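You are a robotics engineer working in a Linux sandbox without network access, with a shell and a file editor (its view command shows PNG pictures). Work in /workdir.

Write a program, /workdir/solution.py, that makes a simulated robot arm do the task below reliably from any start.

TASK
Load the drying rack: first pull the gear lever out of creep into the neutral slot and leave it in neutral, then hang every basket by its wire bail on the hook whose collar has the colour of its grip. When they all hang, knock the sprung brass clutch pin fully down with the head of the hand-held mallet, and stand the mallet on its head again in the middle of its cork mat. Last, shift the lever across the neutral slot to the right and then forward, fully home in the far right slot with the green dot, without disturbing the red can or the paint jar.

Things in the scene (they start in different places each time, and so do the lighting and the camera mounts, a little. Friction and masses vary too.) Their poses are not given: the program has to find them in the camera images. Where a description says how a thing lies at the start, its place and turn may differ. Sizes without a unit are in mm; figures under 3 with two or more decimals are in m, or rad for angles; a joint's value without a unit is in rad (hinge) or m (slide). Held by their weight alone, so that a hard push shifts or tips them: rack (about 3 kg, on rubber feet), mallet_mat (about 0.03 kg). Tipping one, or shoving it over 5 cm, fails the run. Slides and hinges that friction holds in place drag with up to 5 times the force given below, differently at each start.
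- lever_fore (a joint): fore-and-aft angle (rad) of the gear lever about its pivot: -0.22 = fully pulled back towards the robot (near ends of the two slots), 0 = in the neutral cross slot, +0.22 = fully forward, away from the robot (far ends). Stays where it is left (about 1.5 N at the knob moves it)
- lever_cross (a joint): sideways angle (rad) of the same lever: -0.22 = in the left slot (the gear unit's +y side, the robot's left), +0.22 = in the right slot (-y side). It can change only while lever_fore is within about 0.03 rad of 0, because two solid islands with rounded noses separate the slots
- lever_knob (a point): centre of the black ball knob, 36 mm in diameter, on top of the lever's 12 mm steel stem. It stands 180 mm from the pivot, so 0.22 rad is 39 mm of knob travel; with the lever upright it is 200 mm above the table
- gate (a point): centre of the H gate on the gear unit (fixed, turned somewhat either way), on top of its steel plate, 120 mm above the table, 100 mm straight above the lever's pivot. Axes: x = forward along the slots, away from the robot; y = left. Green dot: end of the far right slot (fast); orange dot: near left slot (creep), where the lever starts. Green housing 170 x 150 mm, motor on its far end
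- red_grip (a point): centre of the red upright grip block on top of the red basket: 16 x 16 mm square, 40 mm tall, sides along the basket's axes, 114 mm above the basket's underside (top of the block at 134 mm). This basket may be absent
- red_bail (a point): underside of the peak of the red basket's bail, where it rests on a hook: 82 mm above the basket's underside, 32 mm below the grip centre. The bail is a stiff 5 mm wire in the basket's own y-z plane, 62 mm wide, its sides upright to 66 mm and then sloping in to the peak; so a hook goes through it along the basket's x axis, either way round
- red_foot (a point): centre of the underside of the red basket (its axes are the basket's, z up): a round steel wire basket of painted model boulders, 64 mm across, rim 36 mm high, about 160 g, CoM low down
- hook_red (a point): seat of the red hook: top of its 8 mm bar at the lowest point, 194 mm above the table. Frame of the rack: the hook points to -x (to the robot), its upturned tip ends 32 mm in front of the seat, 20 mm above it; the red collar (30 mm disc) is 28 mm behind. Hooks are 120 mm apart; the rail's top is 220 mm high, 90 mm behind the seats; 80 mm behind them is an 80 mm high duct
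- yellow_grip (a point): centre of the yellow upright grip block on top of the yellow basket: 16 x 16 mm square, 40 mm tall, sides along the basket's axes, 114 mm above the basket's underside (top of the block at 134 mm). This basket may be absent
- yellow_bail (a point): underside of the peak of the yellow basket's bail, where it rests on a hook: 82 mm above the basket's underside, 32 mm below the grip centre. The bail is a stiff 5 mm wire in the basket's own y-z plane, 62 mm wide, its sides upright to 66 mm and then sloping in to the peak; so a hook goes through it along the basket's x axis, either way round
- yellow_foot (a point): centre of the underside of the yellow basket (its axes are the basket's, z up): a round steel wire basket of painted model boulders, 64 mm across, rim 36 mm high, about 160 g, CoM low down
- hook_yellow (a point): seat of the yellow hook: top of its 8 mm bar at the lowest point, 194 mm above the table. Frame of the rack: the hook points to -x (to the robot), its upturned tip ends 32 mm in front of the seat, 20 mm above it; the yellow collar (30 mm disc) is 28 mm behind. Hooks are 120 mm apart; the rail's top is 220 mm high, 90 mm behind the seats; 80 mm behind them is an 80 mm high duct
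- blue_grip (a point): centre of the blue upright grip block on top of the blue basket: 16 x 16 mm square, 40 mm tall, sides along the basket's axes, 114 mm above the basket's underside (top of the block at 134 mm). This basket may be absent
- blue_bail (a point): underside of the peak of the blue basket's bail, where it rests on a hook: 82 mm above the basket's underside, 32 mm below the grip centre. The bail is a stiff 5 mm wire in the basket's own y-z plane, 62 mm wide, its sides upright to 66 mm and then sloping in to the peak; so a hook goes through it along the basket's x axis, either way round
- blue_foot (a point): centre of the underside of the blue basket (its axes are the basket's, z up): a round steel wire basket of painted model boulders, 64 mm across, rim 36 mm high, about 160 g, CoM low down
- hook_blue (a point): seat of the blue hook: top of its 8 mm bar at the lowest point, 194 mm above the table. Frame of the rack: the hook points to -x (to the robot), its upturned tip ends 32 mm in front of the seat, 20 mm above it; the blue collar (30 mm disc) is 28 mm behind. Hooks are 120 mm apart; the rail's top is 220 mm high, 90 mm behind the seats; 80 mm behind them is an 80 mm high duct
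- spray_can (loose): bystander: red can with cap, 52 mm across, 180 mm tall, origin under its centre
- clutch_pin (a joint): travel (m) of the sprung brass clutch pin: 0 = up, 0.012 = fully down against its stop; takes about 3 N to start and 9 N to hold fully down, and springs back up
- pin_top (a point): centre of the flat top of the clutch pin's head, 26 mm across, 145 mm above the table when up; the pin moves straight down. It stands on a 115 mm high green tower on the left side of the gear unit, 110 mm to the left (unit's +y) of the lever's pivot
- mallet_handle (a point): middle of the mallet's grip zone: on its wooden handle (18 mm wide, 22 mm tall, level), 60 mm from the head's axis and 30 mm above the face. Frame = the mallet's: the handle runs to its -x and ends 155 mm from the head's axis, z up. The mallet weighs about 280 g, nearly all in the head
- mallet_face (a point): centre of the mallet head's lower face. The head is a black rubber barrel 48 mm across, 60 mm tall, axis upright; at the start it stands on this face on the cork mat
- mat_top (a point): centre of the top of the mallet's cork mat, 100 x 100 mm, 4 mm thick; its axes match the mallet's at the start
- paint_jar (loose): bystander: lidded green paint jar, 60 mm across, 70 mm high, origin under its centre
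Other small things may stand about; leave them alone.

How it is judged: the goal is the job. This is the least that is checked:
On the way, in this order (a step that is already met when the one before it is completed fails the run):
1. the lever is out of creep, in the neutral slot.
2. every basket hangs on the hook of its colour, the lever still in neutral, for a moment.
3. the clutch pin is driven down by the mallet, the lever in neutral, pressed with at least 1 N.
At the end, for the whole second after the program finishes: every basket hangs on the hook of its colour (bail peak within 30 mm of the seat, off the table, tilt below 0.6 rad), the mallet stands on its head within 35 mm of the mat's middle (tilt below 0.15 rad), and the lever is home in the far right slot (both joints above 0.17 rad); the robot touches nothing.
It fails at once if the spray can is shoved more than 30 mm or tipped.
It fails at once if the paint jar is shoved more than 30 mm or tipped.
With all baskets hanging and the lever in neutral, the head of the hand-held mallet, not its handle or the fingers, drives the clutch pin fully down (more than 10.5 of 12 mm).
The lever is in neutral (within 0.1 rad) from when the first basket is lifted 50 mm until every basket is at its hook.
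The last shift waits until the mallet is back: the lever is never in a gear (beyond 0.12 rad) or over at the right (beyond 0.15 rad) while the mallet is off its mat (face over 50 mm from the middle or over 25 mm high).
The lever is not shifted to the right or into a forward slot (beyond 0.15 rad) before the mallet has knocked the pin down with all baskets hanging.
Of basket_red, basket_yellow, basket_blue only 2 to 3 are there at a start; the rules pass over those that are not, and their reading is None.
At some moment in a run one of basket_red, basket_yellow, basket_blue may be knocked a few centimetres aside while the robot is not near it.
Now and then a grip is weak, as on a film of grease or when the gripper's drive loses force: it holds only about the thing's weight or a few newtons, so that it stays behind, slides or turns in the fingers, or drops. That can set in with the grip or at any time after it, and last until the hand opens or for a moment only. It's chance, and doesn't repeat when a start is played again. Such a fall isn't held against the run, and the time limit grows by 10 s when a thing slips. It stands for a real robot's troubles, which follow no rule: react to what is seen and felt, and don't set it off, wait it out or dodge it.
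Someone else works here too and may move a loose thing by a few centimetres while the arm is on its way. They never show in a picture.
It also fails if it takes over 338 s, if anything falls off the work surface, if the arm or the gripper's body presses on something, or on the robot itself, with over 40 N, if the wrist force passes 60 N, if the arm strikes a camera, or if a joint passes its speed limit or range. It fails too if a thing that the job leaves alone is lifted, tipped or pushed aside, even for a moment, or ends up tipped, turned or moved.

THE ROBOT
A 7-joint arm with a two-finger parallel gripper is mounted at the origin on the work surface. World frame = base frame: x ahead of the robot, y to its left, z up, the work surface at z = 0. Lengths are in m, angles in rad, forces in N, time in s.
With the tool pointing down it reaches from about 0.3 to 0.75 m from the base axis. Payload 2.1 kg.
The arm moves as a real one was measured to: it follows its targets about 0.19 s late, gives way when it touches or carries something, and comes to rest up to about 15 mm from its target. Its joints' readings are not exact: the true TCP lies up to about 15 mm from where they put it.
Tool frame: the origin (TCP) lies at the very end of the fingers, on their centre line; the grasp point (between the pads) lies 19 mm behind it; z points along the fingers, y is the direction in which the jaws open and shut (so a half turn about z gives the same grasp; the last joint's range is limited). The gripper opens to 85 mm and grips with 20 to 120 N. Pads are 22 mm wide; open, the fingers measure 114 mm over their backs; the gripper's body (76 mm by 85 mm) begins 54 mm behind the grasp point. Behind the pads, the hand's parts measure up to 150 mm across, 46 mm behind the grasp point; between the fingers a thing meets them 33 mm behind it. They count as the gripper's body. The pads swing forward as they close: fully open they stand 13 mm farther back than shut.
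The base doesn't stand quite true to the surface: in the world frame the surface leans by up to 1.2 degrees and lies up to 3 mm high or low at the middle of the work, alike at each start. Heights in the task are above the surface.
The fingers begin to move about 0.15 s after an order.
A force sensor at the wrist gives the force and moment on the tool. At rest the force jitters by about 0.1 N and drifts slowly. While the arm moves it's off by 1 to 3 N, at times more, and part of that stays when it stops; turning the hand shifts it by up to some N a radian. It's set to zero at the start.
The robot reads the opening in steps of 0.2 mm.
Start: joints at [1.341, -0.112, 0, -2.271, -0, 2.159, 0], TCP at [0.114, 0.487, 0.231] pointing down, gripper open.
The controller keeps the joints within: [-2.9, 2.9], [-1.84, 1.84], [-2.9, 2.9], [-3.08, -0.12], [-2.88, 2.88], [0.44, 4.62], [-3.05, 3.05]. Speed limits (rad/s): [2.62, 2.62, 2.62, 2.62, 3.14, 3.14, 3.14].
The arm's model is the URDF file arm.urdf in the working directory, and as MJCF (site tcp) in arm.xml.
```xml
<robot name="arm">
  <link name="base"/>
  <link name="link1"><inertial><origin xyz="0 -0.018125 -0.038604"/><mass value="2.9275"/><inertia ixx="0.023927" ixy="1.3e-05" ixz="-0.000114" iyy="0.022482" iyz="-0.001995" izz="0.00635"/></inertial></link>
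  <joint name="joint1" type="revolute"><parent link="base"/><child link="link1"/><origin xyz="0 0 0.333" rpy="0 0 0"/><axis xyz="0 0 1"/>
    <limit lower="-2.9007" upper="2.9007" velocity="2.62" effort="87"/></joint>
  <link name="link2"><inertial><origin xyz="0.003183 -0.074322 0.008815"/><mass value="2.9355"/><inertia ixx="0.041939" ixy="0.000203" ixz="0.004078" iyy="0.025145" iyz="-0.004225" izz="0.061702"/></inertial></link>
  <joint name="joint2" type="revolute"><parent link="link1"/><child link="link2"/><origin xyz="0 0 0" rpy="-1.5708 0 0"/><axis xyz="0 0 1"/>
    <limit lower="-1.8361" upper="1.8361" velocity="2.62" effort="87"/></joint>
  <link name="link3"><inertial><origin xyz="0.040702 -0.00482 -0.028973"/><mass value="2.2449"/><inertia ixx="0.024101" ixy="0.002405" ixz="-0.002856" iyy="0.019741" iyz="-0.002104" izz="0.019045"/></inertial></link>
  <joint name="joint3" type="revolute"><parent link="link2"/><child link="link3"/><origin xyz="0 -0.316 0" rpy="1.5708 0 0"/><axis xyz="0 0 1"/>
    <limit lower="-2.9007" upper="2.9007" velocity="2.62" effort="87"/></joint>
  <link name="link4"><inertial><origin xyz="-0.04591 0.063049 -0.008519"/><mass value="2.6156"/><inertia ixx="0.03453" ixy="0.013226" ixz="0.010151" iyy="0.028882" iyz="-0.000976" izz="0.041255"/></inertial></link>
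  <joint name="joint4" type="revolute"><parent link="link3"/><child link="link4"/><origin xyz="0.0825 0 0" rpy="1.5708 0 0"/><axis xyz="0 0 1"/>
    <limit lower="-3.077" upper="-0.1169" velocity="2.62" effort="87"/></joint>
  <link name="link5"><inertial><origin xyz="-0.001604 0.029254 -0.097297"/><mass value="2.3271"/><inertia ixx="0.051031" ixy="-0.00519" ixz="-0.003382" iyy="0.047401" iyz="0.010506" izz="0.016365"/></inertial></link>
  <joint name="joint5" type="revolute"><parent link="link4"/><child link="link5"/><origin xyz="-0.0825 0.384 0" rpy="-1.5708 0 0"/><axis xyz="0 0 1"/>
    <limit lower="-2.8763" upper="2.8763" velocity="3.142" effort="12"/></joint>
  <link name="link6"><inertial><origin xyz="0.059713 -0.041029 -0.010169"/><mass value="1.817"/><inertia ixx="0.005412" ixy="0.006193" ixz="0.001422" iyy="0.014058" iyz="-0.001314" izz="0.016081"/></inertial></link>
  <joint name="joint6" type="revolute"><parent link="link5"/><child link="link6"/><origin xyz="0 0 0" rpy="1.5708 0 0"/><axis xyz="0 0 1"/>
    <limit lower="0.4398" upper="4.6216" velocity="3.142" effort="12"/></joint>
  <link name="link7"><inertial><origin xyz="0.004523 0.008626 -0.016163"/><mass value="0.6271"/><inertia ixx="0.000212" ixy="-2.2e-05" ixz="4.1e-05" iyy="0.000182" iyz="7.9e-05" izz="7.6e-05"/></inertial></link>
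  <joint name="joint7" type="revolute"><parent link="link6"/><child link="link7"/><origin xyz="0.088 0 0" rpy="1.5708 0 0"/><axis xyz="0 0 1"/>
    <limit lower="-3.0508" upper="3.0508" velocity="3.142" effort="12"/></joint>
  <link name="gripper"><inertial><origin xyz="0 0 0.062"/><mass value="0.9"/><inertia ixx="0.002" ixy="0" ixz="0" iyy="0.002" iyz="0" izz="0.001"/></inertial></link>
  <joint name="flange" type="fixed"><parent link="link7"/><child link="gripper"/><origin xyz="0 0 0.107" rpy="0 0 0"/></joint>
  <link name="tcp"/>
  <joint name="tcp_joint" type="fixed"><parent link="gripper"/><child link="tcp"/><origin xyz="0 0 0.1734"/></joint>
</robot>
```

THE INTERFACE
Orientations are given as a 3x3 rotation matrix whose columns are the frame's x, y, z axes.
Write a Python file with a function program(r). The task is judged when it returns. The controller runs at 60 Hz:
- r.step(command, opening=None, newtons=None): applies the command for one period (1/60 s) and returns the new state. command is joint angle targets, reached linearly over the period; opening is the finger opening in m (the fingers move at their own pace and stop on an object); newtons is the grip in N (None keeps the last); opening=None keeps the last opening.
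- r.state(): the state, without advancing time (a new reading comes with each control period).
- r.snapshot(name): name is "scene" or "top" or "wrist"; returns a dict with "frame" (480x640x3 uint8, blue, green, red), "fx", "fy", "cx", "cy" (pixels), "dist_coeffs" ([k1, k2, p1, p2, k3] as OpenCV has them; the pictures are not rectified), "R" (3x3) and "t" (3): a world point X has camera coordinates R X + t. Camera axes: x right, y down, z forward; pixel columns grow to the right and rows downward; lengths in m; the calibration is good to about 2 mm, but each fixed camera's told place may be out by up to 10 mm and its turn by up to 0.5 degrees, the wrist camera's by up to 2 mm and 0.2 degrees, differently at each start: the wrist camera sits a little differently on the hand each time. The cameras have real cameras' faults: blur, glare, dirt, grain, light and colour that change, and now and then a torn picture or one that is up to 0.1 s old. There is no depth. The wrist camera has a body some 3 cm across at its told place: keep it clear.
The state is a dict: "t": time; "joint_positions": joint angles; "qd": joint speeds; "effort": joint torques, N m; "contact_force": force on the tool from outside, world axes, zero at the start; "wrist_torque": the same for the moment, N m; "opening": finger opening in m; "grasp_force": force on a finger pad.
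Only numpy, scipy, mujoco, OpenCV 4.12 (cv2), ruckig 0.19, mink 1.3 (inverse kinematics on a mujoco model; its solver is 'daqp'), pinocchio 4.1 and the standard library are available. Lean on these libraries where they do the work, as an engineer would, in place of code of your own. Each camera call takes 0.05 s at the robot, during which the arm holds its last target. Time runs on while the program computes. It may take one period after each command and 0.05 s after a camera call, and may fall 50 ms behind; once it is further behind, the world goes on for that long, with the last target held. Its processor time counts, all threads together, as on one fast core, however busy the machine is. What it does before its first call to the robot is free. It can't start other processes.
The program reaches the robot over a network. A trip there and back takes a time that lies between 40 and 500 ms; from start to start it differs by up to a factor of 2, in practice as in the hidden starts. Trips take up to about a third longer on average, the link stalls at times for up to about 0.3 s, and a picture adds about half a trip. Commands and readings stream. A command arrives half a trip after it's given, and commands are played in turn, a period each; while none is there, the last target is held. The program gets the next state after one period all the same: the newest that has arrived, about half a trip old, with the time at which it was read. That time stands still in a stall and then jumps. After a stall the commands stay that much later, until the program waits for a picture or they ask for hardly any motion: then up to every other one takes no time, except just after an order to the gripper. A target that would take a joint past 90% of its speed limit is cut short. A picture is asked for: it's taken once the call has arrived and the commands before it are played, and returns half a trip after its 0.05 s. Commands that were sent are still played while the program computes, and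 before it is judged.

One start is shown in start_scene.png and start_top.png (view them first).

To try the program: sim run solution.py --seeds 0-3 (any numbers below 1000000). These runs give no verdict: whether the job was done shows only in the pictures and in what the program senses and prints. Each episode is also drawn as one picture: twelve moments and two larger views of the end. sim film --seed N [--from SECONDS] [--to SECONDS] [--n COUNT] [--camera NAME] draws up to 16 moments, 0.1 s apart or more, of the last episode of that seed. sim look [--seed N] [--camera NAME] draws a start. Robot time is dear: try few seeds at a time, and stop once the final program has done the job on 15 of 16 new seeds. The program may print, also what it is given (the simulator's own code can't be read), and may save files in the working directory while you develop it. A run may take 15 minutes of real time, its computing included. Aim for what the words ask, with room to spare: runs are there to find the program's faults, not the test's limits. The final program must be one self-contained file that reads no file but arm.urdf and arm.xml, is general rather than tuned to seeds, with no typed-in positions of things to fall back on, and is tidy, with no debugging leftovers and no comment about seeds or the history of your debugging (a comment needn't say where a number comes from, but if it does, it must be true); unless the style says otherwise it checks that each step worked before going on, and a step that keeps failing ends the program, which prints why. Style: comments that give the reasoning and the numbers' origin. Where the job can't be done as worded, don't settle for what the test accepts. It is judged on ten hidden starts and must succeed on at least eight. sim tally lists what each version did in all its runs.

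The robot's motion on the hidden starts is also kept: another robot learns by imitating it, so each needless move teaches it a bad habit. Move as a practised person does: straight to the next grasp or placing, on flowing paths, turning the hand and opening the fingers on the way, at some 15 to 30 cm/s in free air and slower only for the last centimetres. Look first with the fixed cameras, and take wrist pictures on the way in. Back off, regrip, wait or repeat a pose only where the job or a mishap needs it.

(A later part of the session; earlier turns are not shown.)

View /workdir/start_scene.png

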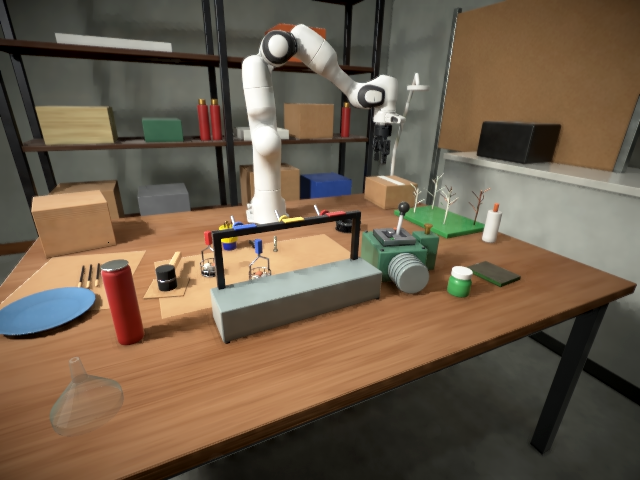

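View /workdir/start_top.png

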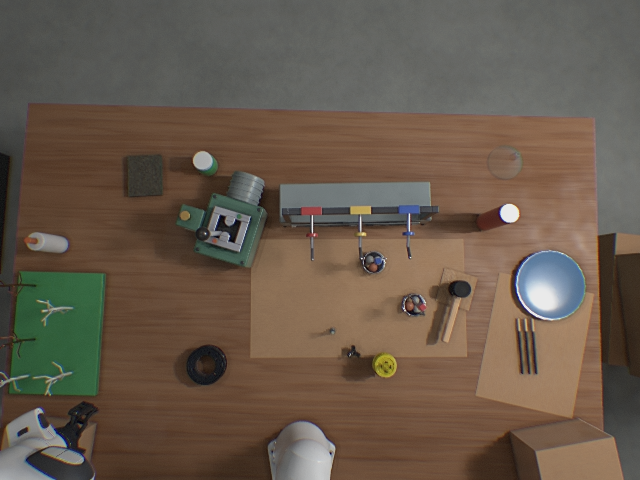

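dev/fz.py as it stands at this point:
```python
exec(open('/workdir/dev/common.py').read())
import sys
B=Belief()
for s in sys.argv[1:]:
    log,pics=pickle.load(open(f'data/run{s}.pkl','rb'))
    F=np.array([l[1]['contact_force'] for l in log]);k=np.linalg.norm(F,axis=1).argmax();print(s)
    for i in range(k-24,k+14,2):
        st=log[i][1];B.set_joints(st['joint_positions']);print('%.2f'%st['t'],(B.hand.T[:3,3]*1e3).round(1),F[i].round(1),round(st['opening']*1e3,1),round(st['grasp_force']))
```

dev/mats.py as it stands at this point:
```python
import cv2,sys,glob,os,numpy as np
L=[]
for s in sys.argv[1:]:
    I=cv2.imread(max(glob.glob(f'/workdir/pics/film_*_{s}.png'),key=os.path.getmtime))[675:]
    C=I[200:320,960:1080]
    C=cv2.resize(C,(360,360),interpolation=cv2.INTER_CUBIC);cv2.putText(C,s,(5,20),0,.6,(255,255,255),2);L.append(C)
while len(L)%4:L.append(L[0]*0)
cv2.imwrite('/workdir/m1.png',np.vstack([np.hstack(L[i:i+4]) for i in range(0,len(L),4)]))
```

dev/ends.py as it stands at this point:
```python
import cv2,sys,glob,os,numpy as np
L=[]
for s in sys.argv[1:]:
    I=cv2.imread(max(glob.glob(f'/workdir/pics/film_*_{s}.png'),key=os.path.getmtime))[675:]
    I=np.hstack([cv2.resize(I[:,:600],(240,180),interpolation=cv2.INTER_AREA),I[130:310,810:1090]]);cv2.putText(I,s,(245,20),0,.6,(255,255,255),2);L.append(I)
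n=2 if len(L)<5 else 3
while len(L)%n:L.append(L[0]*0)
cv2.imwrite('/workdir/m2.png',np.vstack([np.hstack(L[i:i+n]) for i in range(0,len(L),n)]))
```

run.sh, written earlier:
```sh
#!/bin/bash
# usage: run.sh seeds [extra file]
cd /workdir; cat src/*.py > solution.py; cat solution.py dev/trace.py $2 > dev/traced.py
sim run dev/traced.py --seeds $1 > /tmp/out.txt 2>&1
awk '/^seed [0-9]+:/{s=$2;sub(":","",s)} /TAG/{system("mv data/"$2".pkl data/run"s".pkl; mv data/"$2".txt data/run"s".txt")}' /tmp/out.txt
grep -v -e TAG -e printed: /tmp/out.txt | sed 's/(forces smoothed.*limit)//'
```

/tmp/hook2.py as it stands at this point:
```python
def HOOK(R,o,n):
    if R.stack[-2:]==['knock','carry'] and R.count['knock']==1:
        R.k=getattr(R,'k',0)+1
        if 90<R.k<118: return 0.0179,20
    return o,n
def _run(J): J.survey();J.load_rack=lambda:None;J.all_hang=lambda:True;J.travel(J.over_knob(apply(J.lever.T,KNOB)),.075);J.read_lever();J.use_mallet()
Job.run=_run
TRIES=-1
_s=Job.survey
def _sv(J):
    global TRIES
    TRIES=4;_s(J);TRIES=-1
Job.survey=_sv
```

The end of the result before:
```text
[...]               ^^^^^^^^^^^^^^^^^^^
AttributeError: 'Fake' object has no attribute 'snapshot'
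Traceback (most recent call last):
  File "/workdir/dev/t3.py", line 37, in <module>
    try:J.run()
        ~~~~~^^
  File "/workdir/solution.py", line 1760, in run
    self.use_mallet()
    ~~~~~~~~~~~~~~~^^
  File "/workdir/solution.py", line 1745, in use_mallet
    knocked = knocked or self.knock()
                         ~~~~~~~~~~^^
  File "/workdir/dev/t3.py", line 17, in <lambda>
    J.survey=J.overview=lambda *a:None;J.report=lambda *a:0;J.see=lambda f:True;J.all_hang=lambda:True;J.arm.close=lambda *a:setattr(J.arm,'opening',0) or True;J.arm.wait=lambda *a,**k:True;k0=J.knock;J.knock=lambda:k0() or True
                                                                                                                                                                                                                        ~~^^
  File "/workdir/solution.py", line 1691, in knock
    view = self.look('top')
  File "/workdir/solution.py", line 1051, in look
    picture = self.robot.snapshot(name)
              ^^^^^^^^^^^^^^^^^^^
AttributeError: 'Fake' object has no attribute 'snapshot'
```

```bash
cd /workdir && export OMP_NUM_THREADS=1 && sed -i 's/J.all_hang=lambda:True;/J.all_hang=J.look=J.relocate=lambda *a:True;/' dev/t3.py dev/t4.py dev/t5.py && python dev/t3.py 1 9 | tail -3; python dev/t5.py 2>&1 | tail -3; bash dev/run.sh 307,308,314 | grep -v drawn; grep -E "False|mat|knock|stand_m|find_hanging" data/run307.txt data/run308.txt data/run314.txt | cut -c6-150; python dev/fz.py 307 | tail -12; python dev/mats.py 307 308 314; python dev/ends.py 307 308 314
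```

View /workdir/m1.png

```text
141.0086257998971
5645.668605733516
seed 307: ran (82.15 s, 5.79 s of it while the program computed)
  peaks : {'wrist_N': 38.78, 'joint_speed': 0.46}
    39.7 s: the red basket stayed behind
    80.6 DONE
seed 308: ran (70.45 s, 4.76 s of it while the program computed)
  peaks : {'wrist_N': 11.8, 'joint_speed': 0.44}; upsets: ['basket_red was moved 21 mm at 10.9 s', 'basket_yellow knocked at 41.0 s']
    69.0 DONE
seed 314: ran (65.23 s, 3.9 s of it while the program computed)
  peaks : {'wrist_N': 22.54, 'joint_speed': 0.44}; upsets: ['basket_red was moved 18 mm at 13.9 s', 'basket_yellow knocked at 32.7 s']
    63.7 DONE
3 run
run307.txt:16.8 relocate rack -> False pic4 0.37 d[ 0. -0.  0.] r[0. 0. 0.]
run307.txt:17.5 relocate rack -> False pic5 0.37 d[-0. -0.  0.] r[0. 0. 0.]
run307.txt:21.4 find_hanging blue -> True pic6 0.64 bail [-0.9 -0.2  1. ] r[ 0.   -0.03  0.01]
run307.txt:24.4 relocate rack -> False pic7 0.31 d[-0. -0.  0.] r[0. 0. 0.]
run307.txt:25.1 relocate rack -> False pic8 0.36 d[-0. -0. -0.] r[0. 0. 0.]
run307.txt:33.3 find_hanging yellow -> True pic10 0.57 bail [0.3 0.5 1. ] r[-0.01 -0.01  0.01]
run307.txt:36.1 relocate rack -> False pic11 0.45 d[-0. -0.  0.] r[0. 0. 0.]
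run307.txt:36.7 relocate rack -> False pic12 0.45 d[-0. -0. -0.] r[0. 0. 0.]
run307.txt:39.7 carry red -> False 
run307.txt:39.7 hang_basket red -> False 
run307.txt:41.4 relocate rack -> False pic13 0.49 d[ 0. -0.  0.] r[0. 0. 0.]
run307.txt:42.1 relocate rack -> False pic14 0.50 d[ 0. -0.  0.] r[0. 0. 0.]
run307.txt:46.5 relocate rack -> False pic15 0.48 d[-0. -0.  0.] r[0. 0. 0.]
run307.txt:47.1 relocate rack -> False pic16 0.48 d[ 0.  0. -0.] r[0. 0. 0.]
run307.txt:50.6 find_hanging red -> True pic17 0.68 bail [-0.3 -0.2  1.1] r[-0.01 -0.01  0.  ]
run307.txt:59.0 relocate mat -> True pic19 0.77 d[-11.6  -4.4   0. ] r[-0.    0.   -0.01]
run307.txt:61.6 knock -> True face [  1.4   0.8 -14.3] r[-0.02 -0.03 -0.  ] F[-19.174 -14.753  31.082]
run307.txt:69.8 stand_mallet -> True [2.5 4.3 0. ] r[ 0. -0.  0.]
run308.txt:20.1 find_hanging blue -> True pic5 0.57 bail [1.7 0.1 2.4] r[-0.   -0.03  0.06]
run308.txt:29.4 find_hanging red -> True pic8 0.68 bail [0.7 0.1 0.4] r[-0.   -0.01 -0.01]
run308.txt:31.1 relocate rack -> False pic9 0.71 d[0. 0. 0.] r[0. 0. 0.]
run308.txt:31.7 relocate rack -> False pic10 0.71 d[-0. -0.  0.] r[0. 0. 0.]
run308.txt:35.7 relocate rack -> False pic11 0.41 d[ 0. -0. -0.] r[0. 0. 0.]
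run308.txt:36.2 relocate rack -> False pic12 0.41 d[-0.  0. -0.] r[0. 0. 0.]
run308.txt:39.6 find_hanging yellow -> True pic13 0.66 bail [0.1 0.1 0.8] r[ 0.   -0.03 -0.01]
run308.txt:48.0 relocate mat -> True pic15 0.80 d[-7.   5.6  0.1] r[-0.    0.    0.01]
run308.txt:50.8 knock -> True face [ 5.7 -0.6 -7.7] r[ 0.   -0.03  0.  ] F[-3.908 -2.937 10.886]
run308.txt:58.7 stand_mallet -> True [ 3.3 -1.3 -0.1] r[-0.  0. -0.]
run314.txt:20.9 find_hanging yellow -> True pic6 0.61 bail [ 1.1 -0.3  0.8] r[ 0.01 -0.03  0.01]
run314.txt:23.4 relocate rack -> False pic7 0.50 d[-0.  0. -0.] r[0. 0. 0.]
run314.txt:24.1 relocate rack -> False pic8 0.48 d[-0. -0.  0.] r[0. 0. 0.]
run314.txt:33.0 find_hanging red -> True pic10 0.56 bail [-0.  -0.1  1.6] r[-0.   -0.03  0.03]
run314.txt:42.0 relocate mat -> True pic12 0.73 d[2.1 7.3 0. ] r[ 0.   -0.   -0.01]
run314.txt:44.5 knock -> True face [  4.9   2.4 -10.2] r[-0.01 -0.04 -0.  ] F[-8.085  0.121 13.311]
run314.txt:52.5 stand_mallet -> True [ 1.9  0.7 -0.2] r[-0. -0.  0.]
61.37 [306.1 339.8 143.7] [-6.1 -6.2 13.7] 17.2 57
61.43 [306.  340.1 143.1] [-14.3 -12.5  25.4] 17.2 59
61.47 [305.9 340.1 143.1] [-11.3 -10.7  21.1] 17.2 58
61.50 [305.9 340.2 142.9] [-14.  -11.8  24.7] 17.2 59
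61.52 [305.8 340.2 142.6] [-16.9 -13.6  28.6] 17.2 59
61.57 [305.8 340.3 142.3] [-19.2 -14.8  31.1] 17.2 60
61.67 [305.5 340.4 142. ] [-16.7 -13.3  28.1] 17.2 60
61.70 [305.5 340.4 141.9] [-16.  -13.1  27.2] 17.2 59
61.73 [305.4 340.4 141.8] [-16.  -12.8  27. ] 17.2 59
61.77 [305.4 340.3 141.7] [-16.7 -12.8  27.7] 17.2 60
61.80 [305.4 340.4 141.6] [-17.6 -13.6  29.3] 17.2 60
61.83 [305.4 340.4 141.5] [-18.5 -13.9  30.2] 17.2 60
```

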